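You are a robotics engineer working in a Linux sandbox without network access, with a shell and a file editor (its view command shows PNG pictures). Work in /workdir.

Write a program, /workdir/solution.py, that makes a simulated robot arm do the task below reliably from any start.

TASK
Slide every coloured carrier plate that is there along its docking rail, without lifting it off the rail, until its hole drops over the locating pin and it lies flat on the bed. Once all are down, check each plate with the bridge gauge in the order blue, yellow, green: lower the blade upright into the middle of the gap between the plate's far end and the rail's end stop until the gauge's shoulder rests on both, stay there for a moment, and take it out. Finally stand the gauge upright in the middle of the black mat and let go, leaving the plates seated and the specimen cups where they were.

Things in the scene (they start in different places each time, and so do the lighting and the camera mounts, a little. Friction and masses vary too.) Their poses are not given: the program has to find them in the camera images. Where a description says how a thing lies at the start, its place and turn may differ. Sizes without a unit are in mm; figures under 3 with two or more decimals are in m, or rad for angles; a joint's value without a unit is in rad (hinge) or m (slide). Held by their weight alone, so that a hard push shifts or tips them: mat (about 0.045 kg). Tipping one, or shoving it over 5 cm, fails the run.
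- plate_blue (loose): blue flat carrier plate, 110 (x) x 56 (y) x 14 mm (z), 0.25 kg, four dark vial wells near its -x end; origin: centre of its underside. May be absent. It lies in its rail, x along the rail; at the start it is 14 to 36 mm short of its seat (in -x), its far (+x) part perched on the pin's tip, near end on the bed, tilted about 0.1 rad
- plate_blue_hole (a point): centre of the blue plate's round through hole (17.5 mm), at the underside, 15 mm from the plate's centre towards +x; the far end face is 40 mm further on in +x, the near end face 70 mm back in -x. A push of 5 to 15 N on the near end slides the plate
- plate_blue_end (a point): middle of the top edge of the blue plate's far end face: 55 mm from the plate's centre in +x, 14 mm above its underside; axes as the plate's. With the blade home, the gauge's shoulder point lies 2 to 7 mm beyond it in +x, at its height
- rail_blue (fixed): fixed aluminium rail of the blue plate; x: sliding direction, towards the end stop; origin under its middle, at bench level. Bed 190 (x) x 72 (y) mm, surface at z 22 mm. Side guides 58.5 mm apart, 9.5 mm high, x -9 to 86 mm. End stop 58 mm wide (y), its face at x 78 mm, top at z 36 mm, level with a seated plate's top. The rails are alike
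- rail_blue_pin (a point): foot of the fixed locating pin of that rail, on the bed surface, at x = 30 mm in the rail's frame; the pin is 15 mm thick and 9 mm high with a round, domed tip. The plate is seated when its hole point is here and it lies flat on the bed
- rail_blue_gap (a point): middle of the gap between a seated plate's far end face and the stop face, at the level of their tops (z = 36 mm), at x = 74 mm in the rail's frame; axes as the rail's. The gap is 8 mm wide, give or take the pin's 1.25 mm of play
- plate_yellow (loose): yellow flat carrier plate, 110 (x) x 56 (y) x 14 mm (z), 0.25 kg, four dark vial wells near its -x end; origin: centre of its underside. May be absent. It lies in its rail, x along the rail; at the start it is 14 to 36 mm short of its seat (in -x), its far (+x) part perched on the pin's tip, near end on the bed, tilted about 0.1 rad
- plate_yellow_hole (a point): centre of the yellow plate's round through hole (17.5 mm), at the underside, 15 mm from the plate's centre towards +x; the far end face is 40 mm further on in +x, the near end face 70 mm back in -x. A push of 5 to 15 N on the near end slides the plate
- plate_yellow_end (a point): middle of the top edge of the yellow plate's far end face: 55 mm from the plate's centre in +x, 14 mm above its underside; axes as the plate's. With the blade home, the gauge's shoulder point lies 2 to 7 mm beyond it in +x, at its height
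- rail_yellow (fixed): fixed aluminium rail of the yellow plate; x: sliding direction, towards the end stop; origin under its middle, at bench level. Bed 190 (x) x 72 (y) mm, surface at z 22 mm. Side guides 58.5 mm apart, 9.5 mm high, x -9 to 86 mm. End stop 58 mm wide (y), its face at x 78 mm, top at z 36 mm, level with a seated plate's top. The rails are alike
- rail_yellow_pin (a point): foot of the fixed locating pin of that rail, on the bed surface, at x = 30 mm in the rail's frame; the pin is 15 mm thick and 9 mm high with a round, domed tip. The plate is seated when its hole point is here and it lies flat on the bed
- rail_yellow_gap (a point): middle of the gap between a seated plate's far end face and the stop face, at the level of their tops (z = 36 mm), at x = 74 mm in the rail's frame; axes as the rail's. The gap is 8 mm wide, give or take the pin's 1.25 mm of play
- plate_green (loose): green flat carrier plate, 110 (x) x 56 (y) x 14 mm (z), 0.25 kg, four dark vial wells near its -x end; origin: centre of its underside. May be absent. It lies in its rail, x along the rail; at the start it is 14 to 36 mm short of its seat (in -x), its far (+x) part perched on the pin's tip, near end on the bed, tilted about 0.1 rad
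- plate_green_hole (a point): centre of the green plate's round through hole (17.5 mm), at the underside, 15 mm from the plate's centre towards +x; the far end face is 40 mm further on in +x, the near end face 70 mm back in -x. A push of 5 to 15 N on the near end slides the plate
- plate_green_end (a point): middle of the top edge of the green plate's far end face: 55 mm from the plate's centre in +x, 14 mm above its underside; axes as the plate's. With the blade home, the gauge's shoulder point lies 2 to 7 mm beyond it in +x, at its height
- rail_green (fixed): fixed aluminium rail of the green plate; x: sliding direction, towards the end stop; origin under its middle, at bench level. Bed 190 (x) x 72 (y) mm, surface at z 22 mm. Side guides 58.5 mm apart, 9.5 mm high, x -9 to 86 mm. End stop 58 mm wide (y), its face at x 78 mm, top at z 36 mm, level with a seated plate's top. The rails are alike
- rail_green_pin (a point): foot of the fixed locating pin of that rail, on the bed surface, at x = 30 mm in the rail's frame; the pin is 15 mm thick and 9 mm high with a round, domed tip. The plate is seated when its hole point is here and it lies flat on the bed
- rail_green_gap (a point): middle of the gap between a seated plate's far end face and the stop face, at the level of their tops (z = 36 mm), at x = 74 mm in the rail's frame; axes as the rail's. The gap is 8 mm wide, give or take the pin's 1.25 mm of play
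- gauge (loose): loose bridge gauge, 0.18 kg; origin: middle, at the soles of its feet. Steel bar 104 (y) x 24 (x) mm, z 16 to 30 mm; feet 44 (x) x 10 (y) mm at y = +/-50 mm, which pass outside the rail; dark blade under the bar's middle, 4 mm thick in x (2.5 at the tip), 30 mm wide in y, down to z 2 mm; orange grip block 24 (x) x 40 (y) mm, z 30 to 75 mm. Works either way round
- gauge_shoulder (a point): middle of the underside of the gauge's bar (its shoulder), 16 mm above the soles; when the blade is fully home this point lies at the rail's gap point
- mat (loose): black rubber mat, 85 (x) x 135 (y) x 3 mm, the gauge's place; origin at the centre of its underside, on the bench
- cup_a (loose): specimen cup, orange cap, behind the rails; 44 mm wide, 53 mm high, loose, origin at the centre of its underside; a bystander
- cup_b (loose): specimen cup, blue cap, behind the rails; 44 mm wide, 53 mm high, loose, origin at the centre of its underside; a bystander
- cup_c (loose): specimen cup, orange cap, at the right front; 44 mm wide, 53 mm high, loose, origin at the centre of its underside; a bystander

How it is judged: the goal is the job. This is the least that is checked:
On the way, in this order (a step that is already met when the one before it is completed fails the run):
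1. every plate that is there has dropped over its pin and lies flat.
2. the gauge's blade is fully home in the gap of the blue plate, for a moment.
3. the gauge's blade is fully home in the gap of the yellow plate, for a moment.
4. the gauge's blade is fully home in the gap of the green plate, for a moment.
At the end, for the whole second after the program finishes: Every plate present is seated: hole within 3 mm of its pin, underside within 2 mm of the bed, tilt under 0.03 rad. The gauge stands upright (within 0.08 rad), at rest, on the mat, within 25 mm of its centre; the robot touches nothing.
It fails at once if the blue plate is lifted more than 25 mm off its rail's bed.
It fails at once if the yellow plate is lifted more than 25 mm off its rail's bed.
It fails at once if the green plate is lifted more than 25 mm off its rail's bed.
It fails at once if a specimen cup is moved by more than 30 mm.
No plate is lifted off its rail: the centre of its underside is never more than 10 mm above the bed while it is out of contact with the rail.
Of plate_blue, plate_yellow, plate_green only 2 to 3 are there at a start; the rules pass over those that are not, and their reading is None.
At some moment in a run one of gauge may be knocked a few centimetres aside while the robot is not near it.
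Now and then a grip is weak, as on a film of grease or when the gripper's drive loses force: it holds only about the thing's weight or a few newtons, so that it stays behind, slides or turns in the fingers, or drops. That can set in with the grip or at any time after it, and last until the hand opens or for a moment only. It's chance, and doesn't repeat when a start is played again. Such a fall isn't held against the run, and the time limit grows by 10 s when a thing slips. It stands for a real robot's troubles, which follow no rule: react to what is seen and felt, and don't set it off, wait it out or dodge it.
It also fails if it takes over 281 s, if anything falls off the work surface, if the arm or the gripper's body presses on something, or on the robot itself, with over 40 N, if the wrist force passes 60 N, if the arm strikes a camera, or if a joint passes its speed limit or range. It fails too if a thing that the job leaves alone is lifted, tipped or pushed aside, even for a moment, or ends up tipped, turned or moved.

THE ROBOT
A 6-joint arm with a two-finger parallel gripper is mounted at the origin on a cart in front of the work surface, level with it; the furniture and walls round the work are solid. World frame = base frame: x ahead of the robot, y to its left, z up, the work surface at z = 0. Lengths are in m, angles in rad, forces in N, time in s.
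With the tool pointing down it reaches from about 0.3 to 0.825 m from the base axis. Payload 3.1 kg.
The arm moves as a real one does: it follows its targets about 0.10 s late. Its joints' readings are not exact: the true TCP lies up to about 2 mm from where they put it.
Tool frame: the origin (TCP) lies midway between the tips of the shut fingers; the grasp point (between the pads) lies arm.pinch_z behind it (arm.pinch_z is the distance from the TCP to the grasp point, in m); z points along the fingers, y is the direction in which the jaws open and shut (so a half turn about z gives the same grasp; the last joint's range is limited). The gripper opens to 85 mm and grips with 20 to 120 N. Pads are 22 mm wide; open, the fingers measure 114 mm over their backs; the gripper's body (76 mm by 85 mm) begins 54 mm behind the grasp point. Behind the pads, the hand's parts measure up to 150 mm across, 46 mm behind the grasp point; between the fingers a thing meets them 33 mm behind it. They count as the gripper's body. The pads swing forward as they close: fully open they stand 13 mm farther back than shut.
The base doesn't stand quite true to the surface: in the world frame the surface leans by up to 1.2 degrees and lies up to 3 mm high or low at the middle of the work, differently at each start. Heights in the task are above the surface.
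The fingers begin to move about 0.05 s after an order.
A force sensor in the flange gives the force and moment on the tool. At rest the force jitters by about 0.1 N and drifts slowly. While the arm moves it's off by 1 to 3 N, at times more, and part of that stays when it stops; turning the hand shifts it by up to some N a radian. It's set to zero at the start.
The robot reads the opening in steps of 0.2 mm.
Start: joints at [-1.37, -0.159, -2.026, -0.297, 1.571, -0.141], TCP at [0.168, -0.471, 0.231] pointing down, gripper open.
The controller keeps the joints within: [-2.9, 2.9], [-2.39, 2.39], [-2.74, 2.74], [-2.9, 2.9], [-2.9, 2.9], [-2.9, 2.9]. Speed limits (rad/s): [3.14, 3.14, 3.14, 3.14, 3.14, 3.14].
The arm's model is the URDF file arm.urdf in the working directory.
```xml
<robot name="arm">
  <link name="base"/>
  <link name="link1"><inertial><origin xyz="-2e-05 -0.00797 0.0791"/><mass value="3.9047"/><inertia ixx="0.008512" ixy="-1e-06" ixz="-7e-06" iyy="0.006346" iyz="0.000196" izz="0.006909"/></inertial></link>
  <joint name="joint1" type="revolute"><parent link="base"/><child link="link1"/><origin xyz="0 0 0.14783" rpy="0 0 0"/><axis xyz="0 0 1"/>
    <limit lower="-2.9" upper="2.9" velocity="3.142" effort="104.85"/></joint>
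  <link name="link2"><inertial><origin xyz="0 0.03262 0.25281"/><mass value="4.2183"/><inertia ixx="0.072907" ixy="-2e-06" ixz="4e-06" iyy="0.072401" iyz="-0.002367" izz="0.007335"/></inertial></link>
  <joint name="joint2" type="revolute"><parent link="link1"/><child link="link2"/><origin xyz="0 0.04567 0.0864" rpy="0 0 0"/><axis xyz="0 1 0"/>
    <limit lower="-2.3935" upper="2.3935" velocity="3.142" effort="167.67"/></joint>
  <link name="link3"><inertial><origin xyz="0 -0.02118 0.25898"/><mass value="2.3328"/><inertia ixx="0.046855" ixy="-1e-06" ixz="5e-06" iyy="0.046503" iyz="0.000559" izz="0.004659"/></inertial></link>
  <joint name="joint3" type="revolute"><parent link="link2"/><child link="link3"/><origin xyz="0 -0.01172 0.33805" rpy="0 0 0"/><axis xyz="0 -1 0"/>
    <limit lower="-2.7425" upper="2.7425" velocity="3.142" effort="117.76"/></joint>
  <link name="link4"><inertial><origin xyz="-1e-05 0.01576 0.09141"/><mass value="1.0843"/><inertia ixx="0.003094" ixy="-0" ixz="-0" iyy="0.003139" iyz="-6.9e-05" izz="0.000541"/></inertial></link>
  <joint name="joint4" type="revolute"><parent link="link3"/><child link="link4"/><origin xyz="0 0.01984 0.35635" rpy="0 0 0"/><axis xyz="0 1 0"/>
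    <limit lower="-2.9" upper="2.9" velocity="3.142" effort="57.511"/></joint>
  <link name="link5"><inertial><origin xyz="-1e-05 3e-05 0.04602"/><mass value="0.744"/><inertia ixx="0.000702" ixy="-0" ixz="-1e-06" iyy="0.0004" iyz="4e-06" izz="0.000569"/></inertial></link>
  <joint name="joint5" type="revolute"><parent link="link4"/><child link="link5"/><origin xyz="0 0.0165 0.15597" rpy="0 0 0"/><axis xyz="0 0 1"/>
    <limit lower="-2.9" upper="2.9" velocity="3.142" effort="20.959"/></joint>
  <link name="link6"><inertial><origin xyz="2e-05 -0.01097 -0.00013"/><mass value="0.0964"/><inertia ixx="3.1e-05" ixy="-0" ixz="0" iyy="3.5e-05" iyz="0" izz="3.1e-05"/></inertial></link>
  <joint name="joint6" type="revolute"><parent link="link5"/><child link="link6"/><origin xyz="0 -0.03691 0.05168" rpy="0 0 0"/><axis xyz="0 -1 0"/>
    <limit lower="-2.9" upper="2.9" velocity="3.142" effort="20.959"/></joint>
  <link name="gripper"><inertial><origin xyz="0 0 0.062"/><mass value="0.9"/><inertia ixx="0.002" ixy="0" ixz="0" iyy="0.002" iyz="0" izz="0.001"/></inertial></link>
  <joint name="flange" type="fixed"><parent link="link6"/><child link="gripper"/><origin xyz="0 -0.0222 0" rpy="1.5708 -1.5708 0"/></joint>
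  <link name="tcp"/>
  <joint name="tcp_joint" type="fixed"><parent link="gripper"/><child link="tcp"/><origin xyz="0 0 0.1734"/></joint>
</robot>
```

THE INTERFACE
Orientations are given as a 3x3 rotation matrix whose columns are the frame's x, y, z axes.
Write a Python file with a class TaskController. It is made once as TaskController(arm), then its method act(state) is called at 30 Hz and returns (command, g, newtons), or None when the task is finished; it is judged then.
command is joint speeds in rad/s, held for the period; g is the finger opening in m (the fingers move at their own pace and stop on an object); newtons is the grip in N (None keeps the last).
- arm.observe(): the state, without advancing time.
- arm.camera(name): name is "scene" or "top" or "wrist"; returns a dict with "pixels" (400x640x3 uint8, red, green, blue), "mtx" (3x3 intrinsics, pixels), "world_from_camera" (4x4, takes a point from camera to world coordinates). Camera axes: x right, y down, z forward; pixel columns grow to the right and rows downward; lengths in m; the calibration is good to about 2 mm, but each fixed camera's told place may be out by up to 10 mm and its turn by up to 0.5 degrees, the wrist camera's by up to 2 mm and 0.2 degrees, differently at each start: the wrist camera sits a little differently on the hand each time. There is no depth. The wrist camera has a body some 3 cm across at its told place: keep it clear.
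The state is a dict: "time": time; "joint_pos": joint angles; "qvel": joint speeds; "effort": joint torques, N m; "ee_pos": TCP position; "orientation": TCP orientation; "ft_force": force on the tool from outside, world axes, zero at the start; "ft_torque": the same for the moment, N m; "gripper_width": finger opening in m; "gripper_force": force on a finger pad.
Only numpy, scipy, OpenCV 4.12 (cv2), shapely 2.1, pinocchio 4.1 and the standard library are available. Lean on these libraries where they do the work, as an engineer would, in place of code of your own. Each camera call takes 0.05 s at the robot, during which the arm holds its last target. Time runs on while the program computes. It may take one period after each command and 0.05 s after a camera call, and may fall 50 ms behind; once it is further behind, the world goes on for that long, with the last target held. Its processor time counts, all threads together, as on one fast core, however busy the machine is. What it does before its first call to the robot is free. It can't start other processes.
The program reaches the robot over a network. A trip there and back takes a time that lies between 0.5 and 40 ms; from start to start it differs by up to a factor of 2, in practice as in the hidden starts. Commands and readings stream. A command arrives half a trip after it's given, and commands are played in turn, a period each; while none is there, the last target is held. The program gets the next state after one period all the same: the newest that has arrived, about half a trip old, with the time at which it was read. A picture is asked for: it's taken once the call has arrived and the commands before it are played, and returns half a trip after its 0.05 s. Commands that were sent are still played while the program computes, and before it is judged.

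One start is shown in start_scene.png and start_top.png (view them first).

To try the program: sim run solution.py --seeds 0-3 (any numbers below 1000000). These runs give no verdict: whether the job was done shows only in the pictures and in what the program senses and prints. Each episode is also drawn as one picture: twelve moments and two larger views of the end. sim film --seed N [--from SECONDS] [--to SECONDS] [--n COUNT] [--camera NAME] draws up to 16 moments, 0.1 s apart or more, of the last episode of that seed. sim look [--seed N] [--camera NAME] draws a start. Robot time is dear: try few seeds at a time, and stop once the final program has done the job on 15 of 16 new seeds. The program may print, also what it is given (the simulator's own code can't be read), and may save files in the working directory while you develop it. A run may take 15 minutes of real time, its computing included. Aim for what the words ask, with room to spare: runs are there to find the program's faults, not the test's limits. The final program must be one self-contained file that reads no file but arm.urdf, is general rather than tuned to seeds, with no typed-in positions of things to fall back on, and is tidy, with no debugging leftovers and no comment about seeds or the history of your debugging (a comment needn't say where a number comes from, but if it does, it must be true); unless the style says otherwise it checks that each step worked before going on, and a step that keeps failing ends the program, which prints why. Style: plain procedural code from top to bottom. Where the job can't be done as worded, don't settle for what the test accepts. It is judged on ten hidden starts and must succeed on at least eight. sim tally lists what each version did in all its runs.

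View /workdir/start_scene.png

View /workdir/start_top.png

```bash
cd /workdir; ls -la; sim --help; sim run --help; sim look --help; sim film --help; nproc; python -V
```

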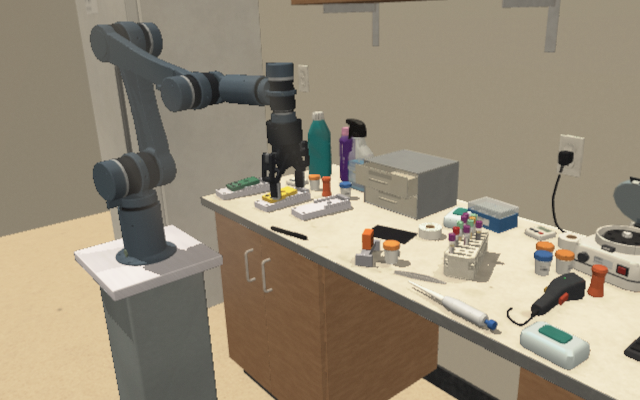

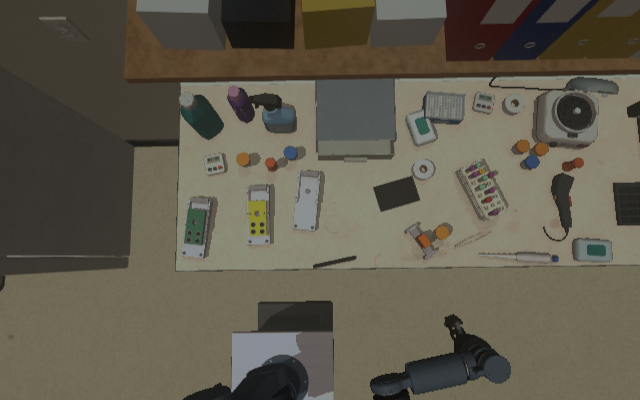

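```text
total 620
drwxr-xr-x  3 agent agent   4096 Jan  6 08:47 .
drwxr-xr-x 23 root  root    4096 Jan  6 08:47 ..
-rw-r--r--  1 agent agent   3044 Jan  1  1970 arm.urdf
drwxr-xr-x  2 agent agent   4096 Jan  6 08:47 pics
-rw-r--r--  1 agent agent 315317 Jan  1  1970 start_scene.png
-rw-r--r--  1 agent agent 299395 Jan  1  1970 start_top.png
usage: sim [-h] {run,look,film,tally} ...

positional arguments:
  {run,look,film,tally}

options:
  -h, --help            show this help message and exit
usage: sim run [-h] [--seeds SEEDS] [--film] program

positional arguments:
  program

options:
  -h, --help     show this help message and exit
  --seeds SEEDS
  --film
usage: sim look [-h] [--seed SEED] [--camera CAMERA]

options:
  -h, --help       show this help message and exit
  --seed SEED
  --camera CAMERA
usage: sim film [-h] [--seed SEED] [--from START] [--to STOP] [--n N]
                [--camera CAMERA]

options:
  -h, --help       show this help message and exit
  --seed SEED
  --from START
  --to STOP
  --n N
  --camera CAMERA
4
Python 3.13.15
```

```bash
cd /workdir; for s in 0 1 2 3 4 5; do sim look --seed $s --camera top; done; sim look --seed 0 --camera wrist; sim look --seed 0; ls pics; sim tally; python -c "import matplotlib; print(matplotlib.__version__)"; pip list 2>/dev/null
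```

```text
picture: /workdir/pics/look_1.png
picture: /workdir/pics/look_2.png
picture: /workdir/pics/look_3.png
picture: /workdir/pics/look_4.png
picture: /workdir/pics/look_5.png
picture: /workdir/pics/look_6.png
picture: /workdir/pics/look_7.png
picture: /workdir/pics/look_8.png
look_1.png
look_2.png
look_3.png
look_4.png
look_5.png
look_6.png
look_7.png
look_8.png
no runs yet
Traceback (most recent call last):
  File "<string>", line 1, in <module>
    import matplotlib; print(matplotlib.__version__)
    ^^^^^^^^^^^^^^^^^
ModuleNotFoundError: No module named 'matplotlib'
```

```bash
cd /workdir; python -c "
import cv2,numpy as np
ims=[cv2.imread(f'pics/look_{i}.png') for i in range(1,9)]
print([i.shape for i in ims])
ims=[cv2.resize(i,(640,400)) for i in ims]
cv2.imwrite('m.png',np.vstack([np.hstack(ims[i:i+2]) for i in range(0,8,2)]))
"
```

View /workdir/m.png

```text
[(400, 640, 3), (400, 640, 3), (400, 640, 3), (400, 640, 3), (400, 640, 3), (400, 640, 3), (400, 640, 3), (400, 640, 3)]
```

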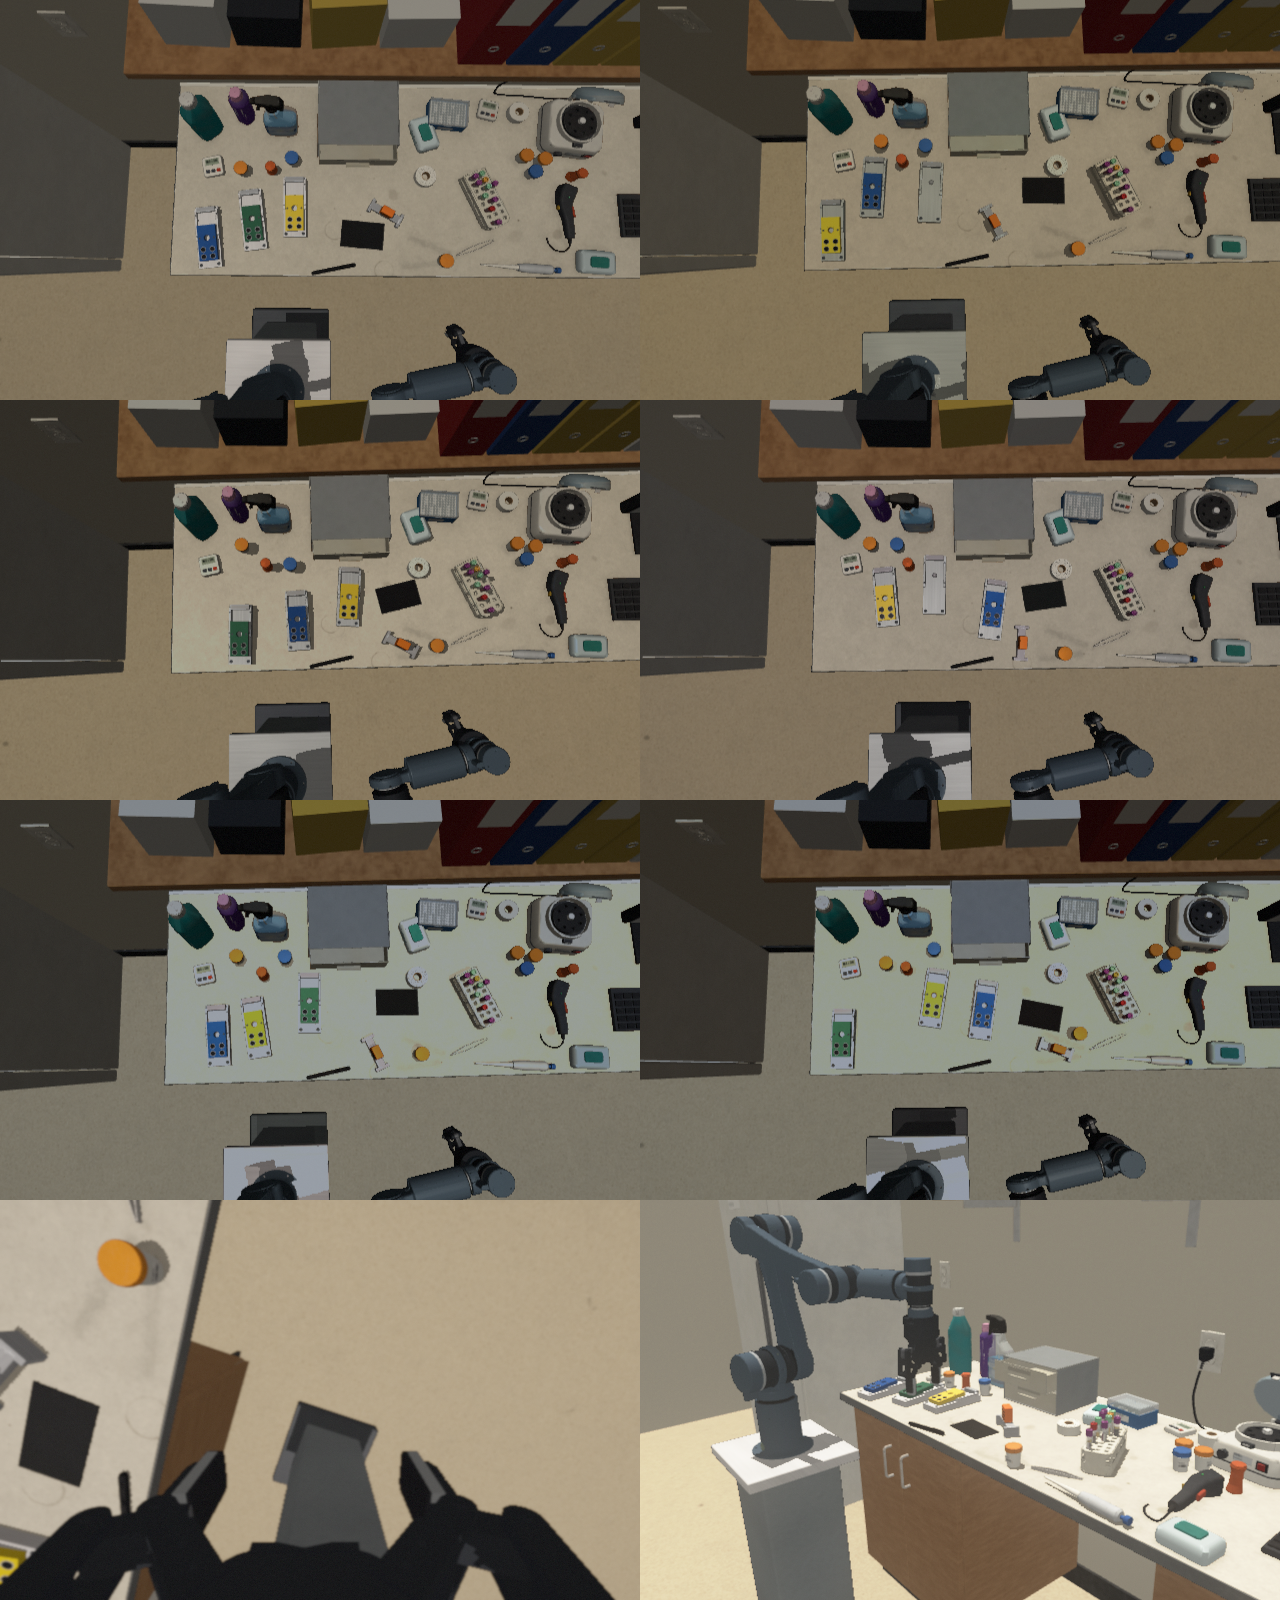

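```bash
cd /workdir; mkdir -p d; cat > probe.py <<'E'
import numpy as np, pickle, time, os
np.set_printoptions(precision=4,suppress=True)
class TaskController:
    def __init__(s,arm):
        s.arm=arm; print(arm.pinch_z,[a for a in dir(arm) if a[0]!='_'])
    def act(s,st):
        print(st)
        D={}
        for n in ('top','scene','wrist'):
            c=s.arm.camera(n); D[n]=c; print(n,c.keys(),c['mtx'],c['world_from_camera'],sep='\n')
        T=np.eye(4);T[:3,:3]=st['orientation'];T[:3,3]=st['ee_pos']
        print(np.linalg.inv(T)@c['world_from_camera'])
        pickle.dump(D,open('d/probe.pkl','wb'))
        return None
E
sim run probe.py --seeds 0; cat arm.urdf | head -5
```

```text
seed 0: ran (1.47 s)
  peaks (forces smoothed over 0.04 s; joint_speed as a share of its limit): {'wrist_N': 0.06, 'joint_speed': 0.0}
  printed:
    0.0187 ['PlanningError', 'camera', 'observe', 'pinch_z']
    {'time': 0.0, 'joint_pos': array([-1.3685, -0.1585, -2.0329, -0.2893,  1.5741, -0.141 ]), 'qvel': array([ 0.0008, -0.0016, -0.0026, -0.001 , -0.0018, -0.0002]), 'effort': array([ -0.0634, -23.1792,  18.248 ,  -4.4381,  -0.0056,   0.0071]), 'ee_pos': array([ 0.1683, -0.4667,  0.2261]), 'orientation': array([[ 0.3366, -0.9417,  0.0004],
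           [-0.9416, -0.3365,  0.0147],
           [-0.0137, -0.0053, -0.9999]]), 'ft_force': array([0., 0., 0.]), 'ft_torque': array([-0.    , -0.0005,  0.0003]), 'gripper_force': 0.0, 'gripper_width': 0.08547}
    top
    dict_keys(['pixels', 'mtx', 'world_from_camera'])
    [[429.8038   0.     314.4356]
     [  0.     429.8038 200.1053]
     [  0.       0.       1.    ]]
    [[-0.0002 -0.9901  0.1406  0.3937]
     [-1.      0.0015  0.0092 -0.1215]
     [-0.0093 -0.1406 -0.99    1.3707]
     [ 0.      0.      0.      1.    ]]
    scene
    dict_keys(['pixels', 'mtx', 'world_from_camera'])
    [[540.0701   0.     327.2347]
     [  0.     540.0701 194.957 ]
     [  0.       0.       1.    ]]
    [[ 0.7704 -0.2268  0.5959 -0.4649]
     [-0.6362 -0.2129  0.7415 -1.4118]
     [-0.0413 -0.9504 -0.3083  0.5951]
     [ 0.      0.      0.      1.    ]]
    wrist
    dict_keys(['pixels', 'mtx', 'world_from_camera'])
    [[293.2037   0.     324.9221]
     [  0.     293.2037 198.2392]
     [  0.       0.       1.    ]]
    [[-0.9418 -0.3225 -0.0943  0.1856]
     [-0.336   0.8984  0.2827 -0.5407]
     [-0.0064  0.298  -0.9546  0.3679]
     [ 0.      0.      0.      1.    ]]
    [[-0.0005 -0.9586 -0.2849  0.0736]
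     [ 1.     -0.0002 -0.0012  0.0078]
     [ 0.0011 -0.2849  0.9586 -0.1429]
     [ 0.      0.      0.      1.    ]]
1 run
<robot name="arm">
  <link name="base"/>
  <link name="link1"><inertial><origin xyz="-2e-05 -0.00797 0.0791"/><mass value="3.9047"/><inertia ixx="0.008512" ixy="-1e-06" ixz="-7e-06" iyy="0.006346" iyz="0.000196" izz="0.006909"/></inertial></link>
  <joint name="joint1" type="revolute"><parent link="base"/><child link="link1"/><origin xyz="0 0 0.14783" rpy="0 0 0"/><axis xyz="0 0 1"/>
    <limit lower="-2.9" upper="2.9" velocity="3.142" effort="104.85"/></joint>
```

```bash
cd /workdir; cat > rect.py <<'E'
import cv2,numpy as np,pickle
D=pickle.load(open('d/probe.pkl','rb'))
ims=[cv2.imread(f'pics/look_{i}.png') for i in range(1,7)]
cv2.imwrite('m.png',np.vstack([np.hstack([cv2.resize(im[130:290,160:480],None,fx=3,fy=3,interpolation=cv2.INTER_CUBIC) for im in ims[i:i+2]]) for i in range(0,6,2)]))
c=D['top'];K=c['mtx'];T=c['world_from_camera']
for uv in [(207,243),(253,222),(295,210),(362,235),(387,213),(447,260),(357,160),(290,157),(170,275),(180,82),(300,72)]:
    d=T[:3,:3]@np.linalg.solve(K,[*uv,1]);print(uv,T[:3,3]+d*(0.02-T[2,3])/d[2])
E
python rect.py
```

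View /workdir/m.png

```text
(207, 243) [0.45019208 0.22819596 0.02      ]
(253, 222) [0.51610559 0.08499937 0.02      ]
(295, 210) [ 0.55405477 -0.04736892  0.02      ]
(362, 235) [ 0.47487548 -0.25798942  0.02      ]
(387, 213) [ 0.54413919 -0.33789999  0.02      ]
(447, 260) [ 0.39719065 -0.52033314  0.02      ]
(357, 160) [ 0.71557184 -0.24572966  0.02      ]
(290, 157) [ 0.72599226 -0.03019464  0.02      ]
(170, 275) [0.35123331 0.33996875 0.02      ]
(180, 82) [0.9815422  0.33647886 0.02      ]
(300, 72) [ 1.01469657 -0.06112299  0.02      ]
```

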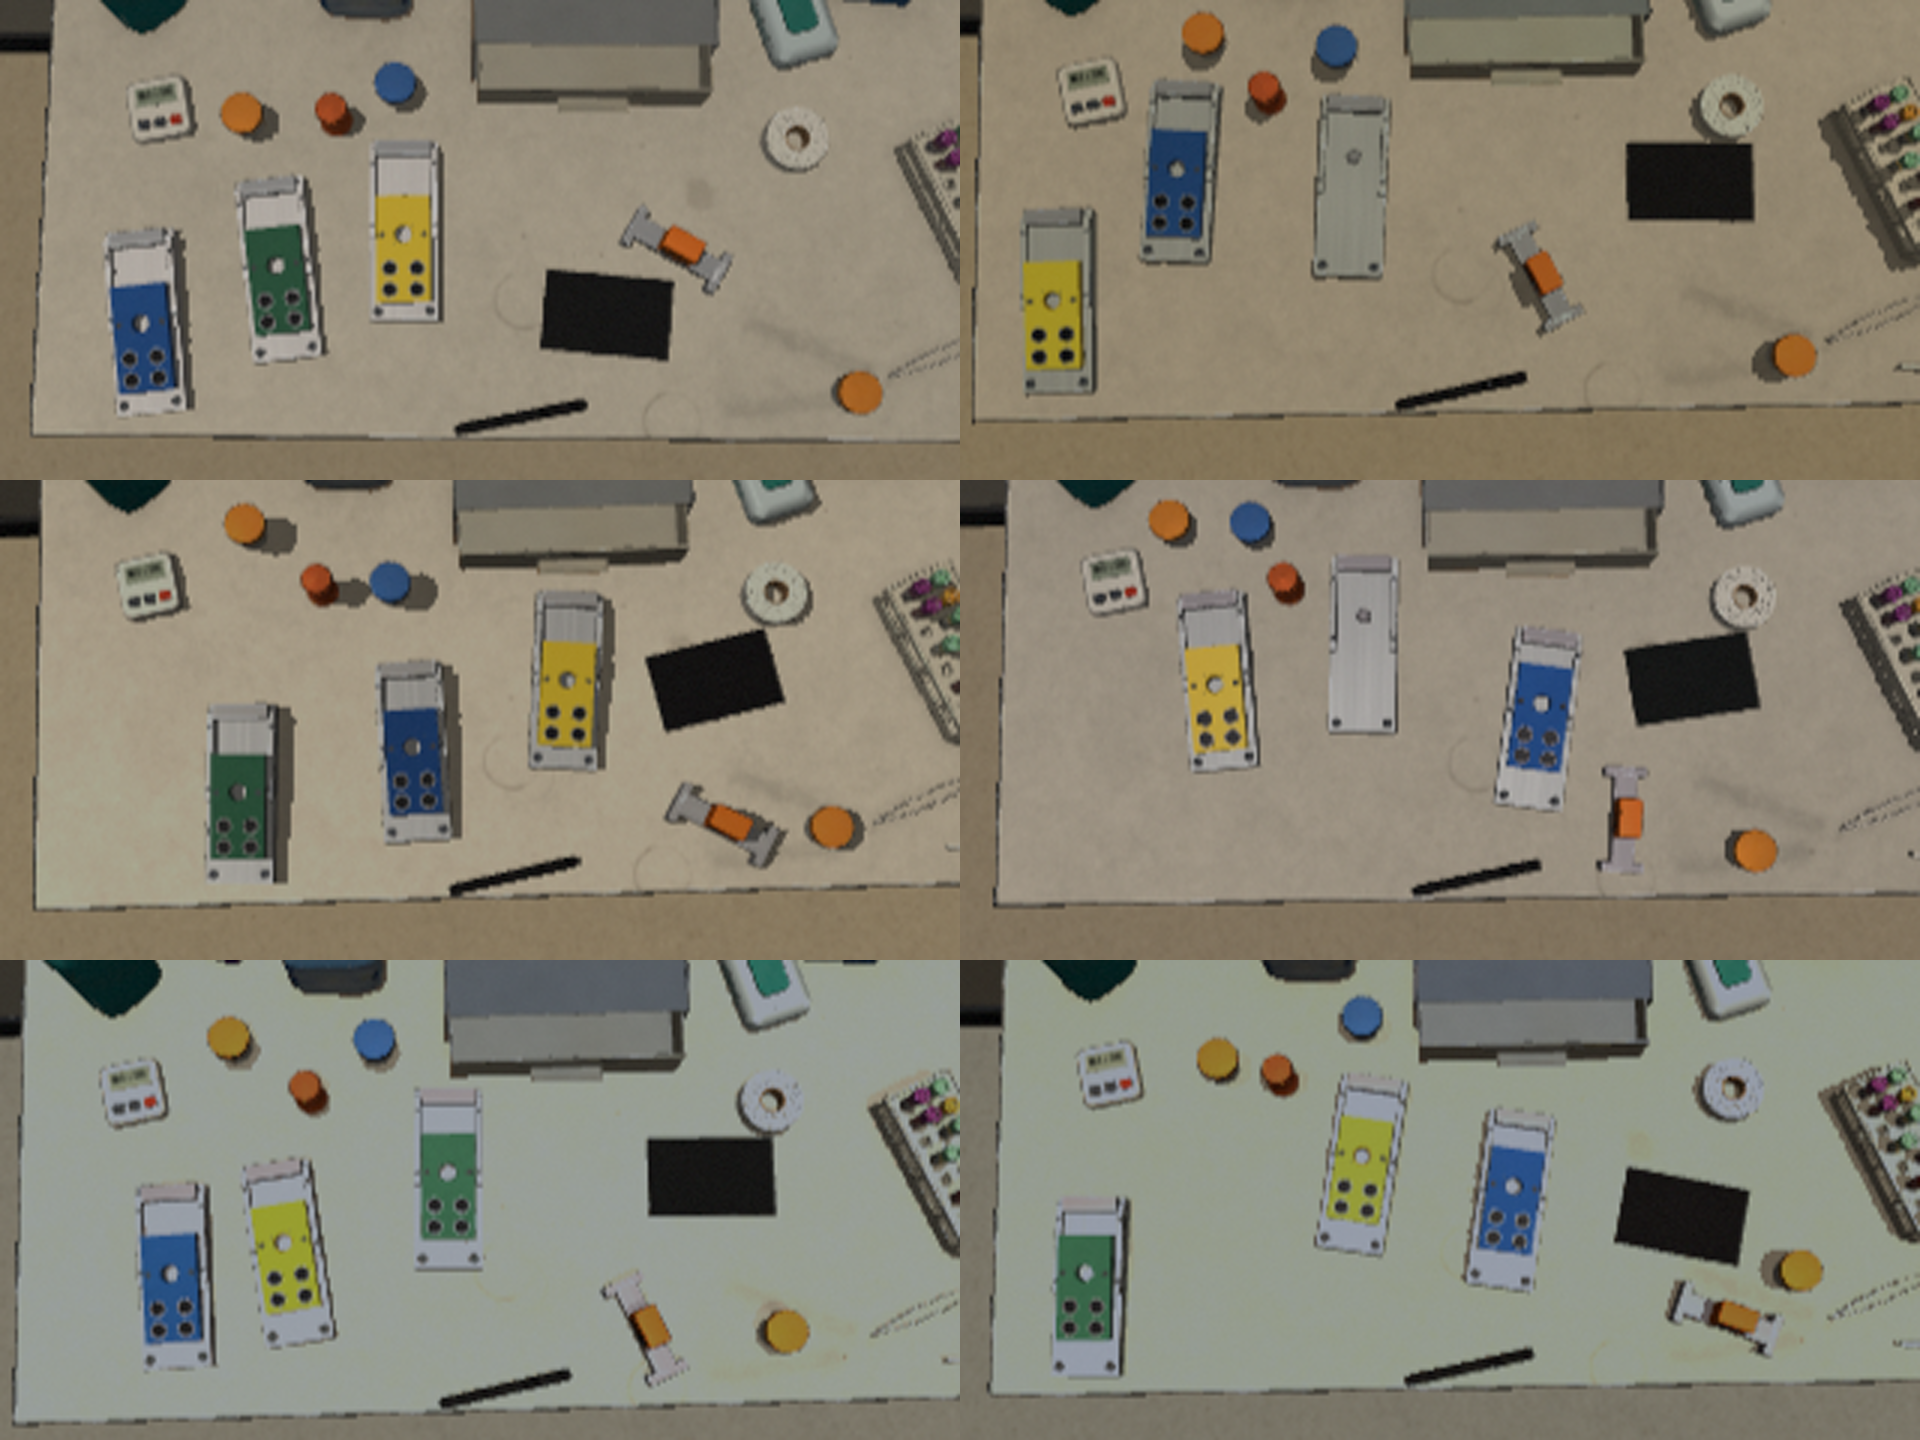

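```bash
cd /workdir; cat > collect.py <<'E'
import numpy as np, pickle, cv2, pinocchio as pin
from types import SimpleNamespace
from scipy.spatial.transform import Rotation
np.set_printoptions(precision=4,suppress=True)
DT=1/30
MODEL=pin.buildModelFromUrdf('arm.urdf');DATA=MODEL.createData();TCP=MODEL.getFrameId('tcp')
def fk(q):
    pin.framesForwardKinematics(MODEL,DATA,q);return DATA.oMf[TCP].translation.copy(),DATA.oMf[TCP].rotation.copy()
def ik(q,p,R):
    q=q.copy()
    for _ in range(20):
        p0,R0=fk(q);e=np.r_[p-p0,pin.log3(R@R0.T)]
        if np.abs(e).max()<1e-6:break
        q+=np.linalg.solve(pin.computeFrameJacobian(MODEL,DATA,q,TCP,pin.LOCAL_WORLD_ALIGNED),e)
    return q
def down(y): return np.array([[np.cos(y),np.sin(y),0],[np.sin(y),-np.cos(y),0],[0,0,-1.]])
def step(r,q):
    v=(q-r.q)/DT;r.q=q;r.log.append((r.s,q));yield v,r.g,r.n
def wait(r,t):
    for _ in range(int(t/DT)): yield from step(r,r.q)
def move(r,p,R,speed=.25):
    p0,R0=fk(r.q);w=pin.log3(R@R0.T);p=np.array(p)
    n=int(max(np.linalg.norm(p-p0)/speed,np.linalg.norm(w)/1.,.5)/DT)
    for i in range(1,n+1):
        s=i/n;s=s**3*(10-15*s+6*s*s)
        yield from step(r,ik(r.q,p0+s*(p-p0),pin.exp3(s*w)@R0))
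def snap(r,name):
    yield from wait(r,.5)
    c=r.arm.camera('wrist');c['s']=r.s;r.D[name]=c
    print(name,r.s['ee_pos']-fk(r.q)[0],r.s['ee_pos']-fk(r.s['joint_pos'])[0],r.s['ft_force'])
def job(r):
    r.q=r.s['joint_pos'].copy()
    for n in('top','scene'):r.D[n]=r.arm.camera(n)
    yield from move(r,[.42,-.33,.2],down(-.5))
    P=np.array([.544,-.338,0])
    yield from move(r,P+[0,0,.16],down(0));yield from snap(r,'g0')
    yield from move(r,P+[0,0,.11],down(1.05));yield from snap(r,'g1')
    r.g=0.
    yield from move(r,[.475,-.258,.12],down(0));yield from snap(r,'mat')
    for k,P in (('y',[.554,-.047,0]),('g',[.516,.085,0]),('b',[.45,.228,0])):
        P=np.array(P)
        yield from move(r,P+[-.03,0,.12],down(0));yield from snap(r,k+'0')
        yield from move(r,P+[-.06,0,.06],down(0));yield from snap(r,k+'1')
        yield from move(r,P+[.05,-.03,.10],down(np.pi/2));yield from snap(r,k+'2')
    pickle.dump((r.D,r.log),open('d/collect.pkl','wb'))
class TaskController:
    def __init__(s,arm):
        s.r=SimpleNamespace(arm=arm,g=.085,n=40,D={},log=[]);s.j=job(s.r)
    def act(s,st):
        s.r.s=st;return next(s.j,None)
E
sim run collect.py --seeds 0; python -c "
import pickle,cv2,numpy as np
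D,l=pickle.load(open('d/collect.pkl','rb'))
ims=[D[k]['pixels'][...,::-1] for k in list(D)[2:]]
cv2.imwrite('m.png',np.vstack([np.hstack(ims[i:i+3]) for i in range(0,12,3)]))"
```

View /workdir/m.png

```text
seed 0: ran (22.08 s)
  peaks (forces smoothed over 0.04 s; joint_speed as a share of its limit): {'wrist_N': 3.91, 'joint_speed': 0.72}
  printed:
    g0 [ 0.0024 -0.0039  0.0055] [-0. -0.  0.] [-7.8526 -2.6482 -1.0795]
    g1 [ 0.0031 -0.0044  0.0054] [ 0. -0.  0.] [ -7.5716 -10.2718  -0.112 ]
    mat [ 0.0029 -0.0042  0.0046] [-0. -0.  0.] [-7.5774 -3.3997 -0.3472]
    y0 [ 0.0045 -0.0021  0.0051] [-0. -0.  0.] [-7.5625 -3.114  -0.1487]
    y1 [ 0.0052 -0.0027  0.005 ] [-0. -0.  0.] [-6.747  -2.1746 -0.0718]
    y2 [ 0.0041 -0.0028  0.0045] [ 0. -0.  0.] [ -5.4498 -13.1559  -0.3211]
    g0 [ 0.0052 -0.0013  0.0051] [-0. -0.  0.] [-6.7933 -3.309  -0.4444]
    g1 [ 0.0054 -0.0013  0.0048] [-0. -0.  0.] [-7.2339 -3.4042  0.2196]
    g2 [ 0.0047 -0.0016  0.0045] [ 0. -0.  0.] [ -5.591  -12.8206  -0.4107]
    b0 [0.0054 0.0001 0.0051] [-0. -0. -0.] [-7.3296 -3.7311 -0.3957]
    b1 [0.0055 0.0006 0.0048] [-0. -0. -0.] [-7.2871 -3.5541  0.3033]
    b2 [ 0.005  -0.0003  0.0045] [ 0. -0.  0.] [ -4.7872 -12.5498  -0.5026]
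seed 0 drawn, picture: /workdir/pics/film_2_0.png
1 run
Traceback (most recent call last):
  File "<string>", line 5, in <module>
    cv2.imwrite('m.png',np.vstack([np.hstack(ims[i:i+3]) for i in range(0,12,3)]))
                        ~~~~~~~~~^^^^^^^^^^^^^^^^^^^^^^^^^^^^^^^^^^^^^^^^^^^^^^^^
ValueError: all the input array dimensions except for the concatenation axis must match exactly, but along dimension 1, the array at index 0 has size 1920 and the array at index 3 has size 640
```

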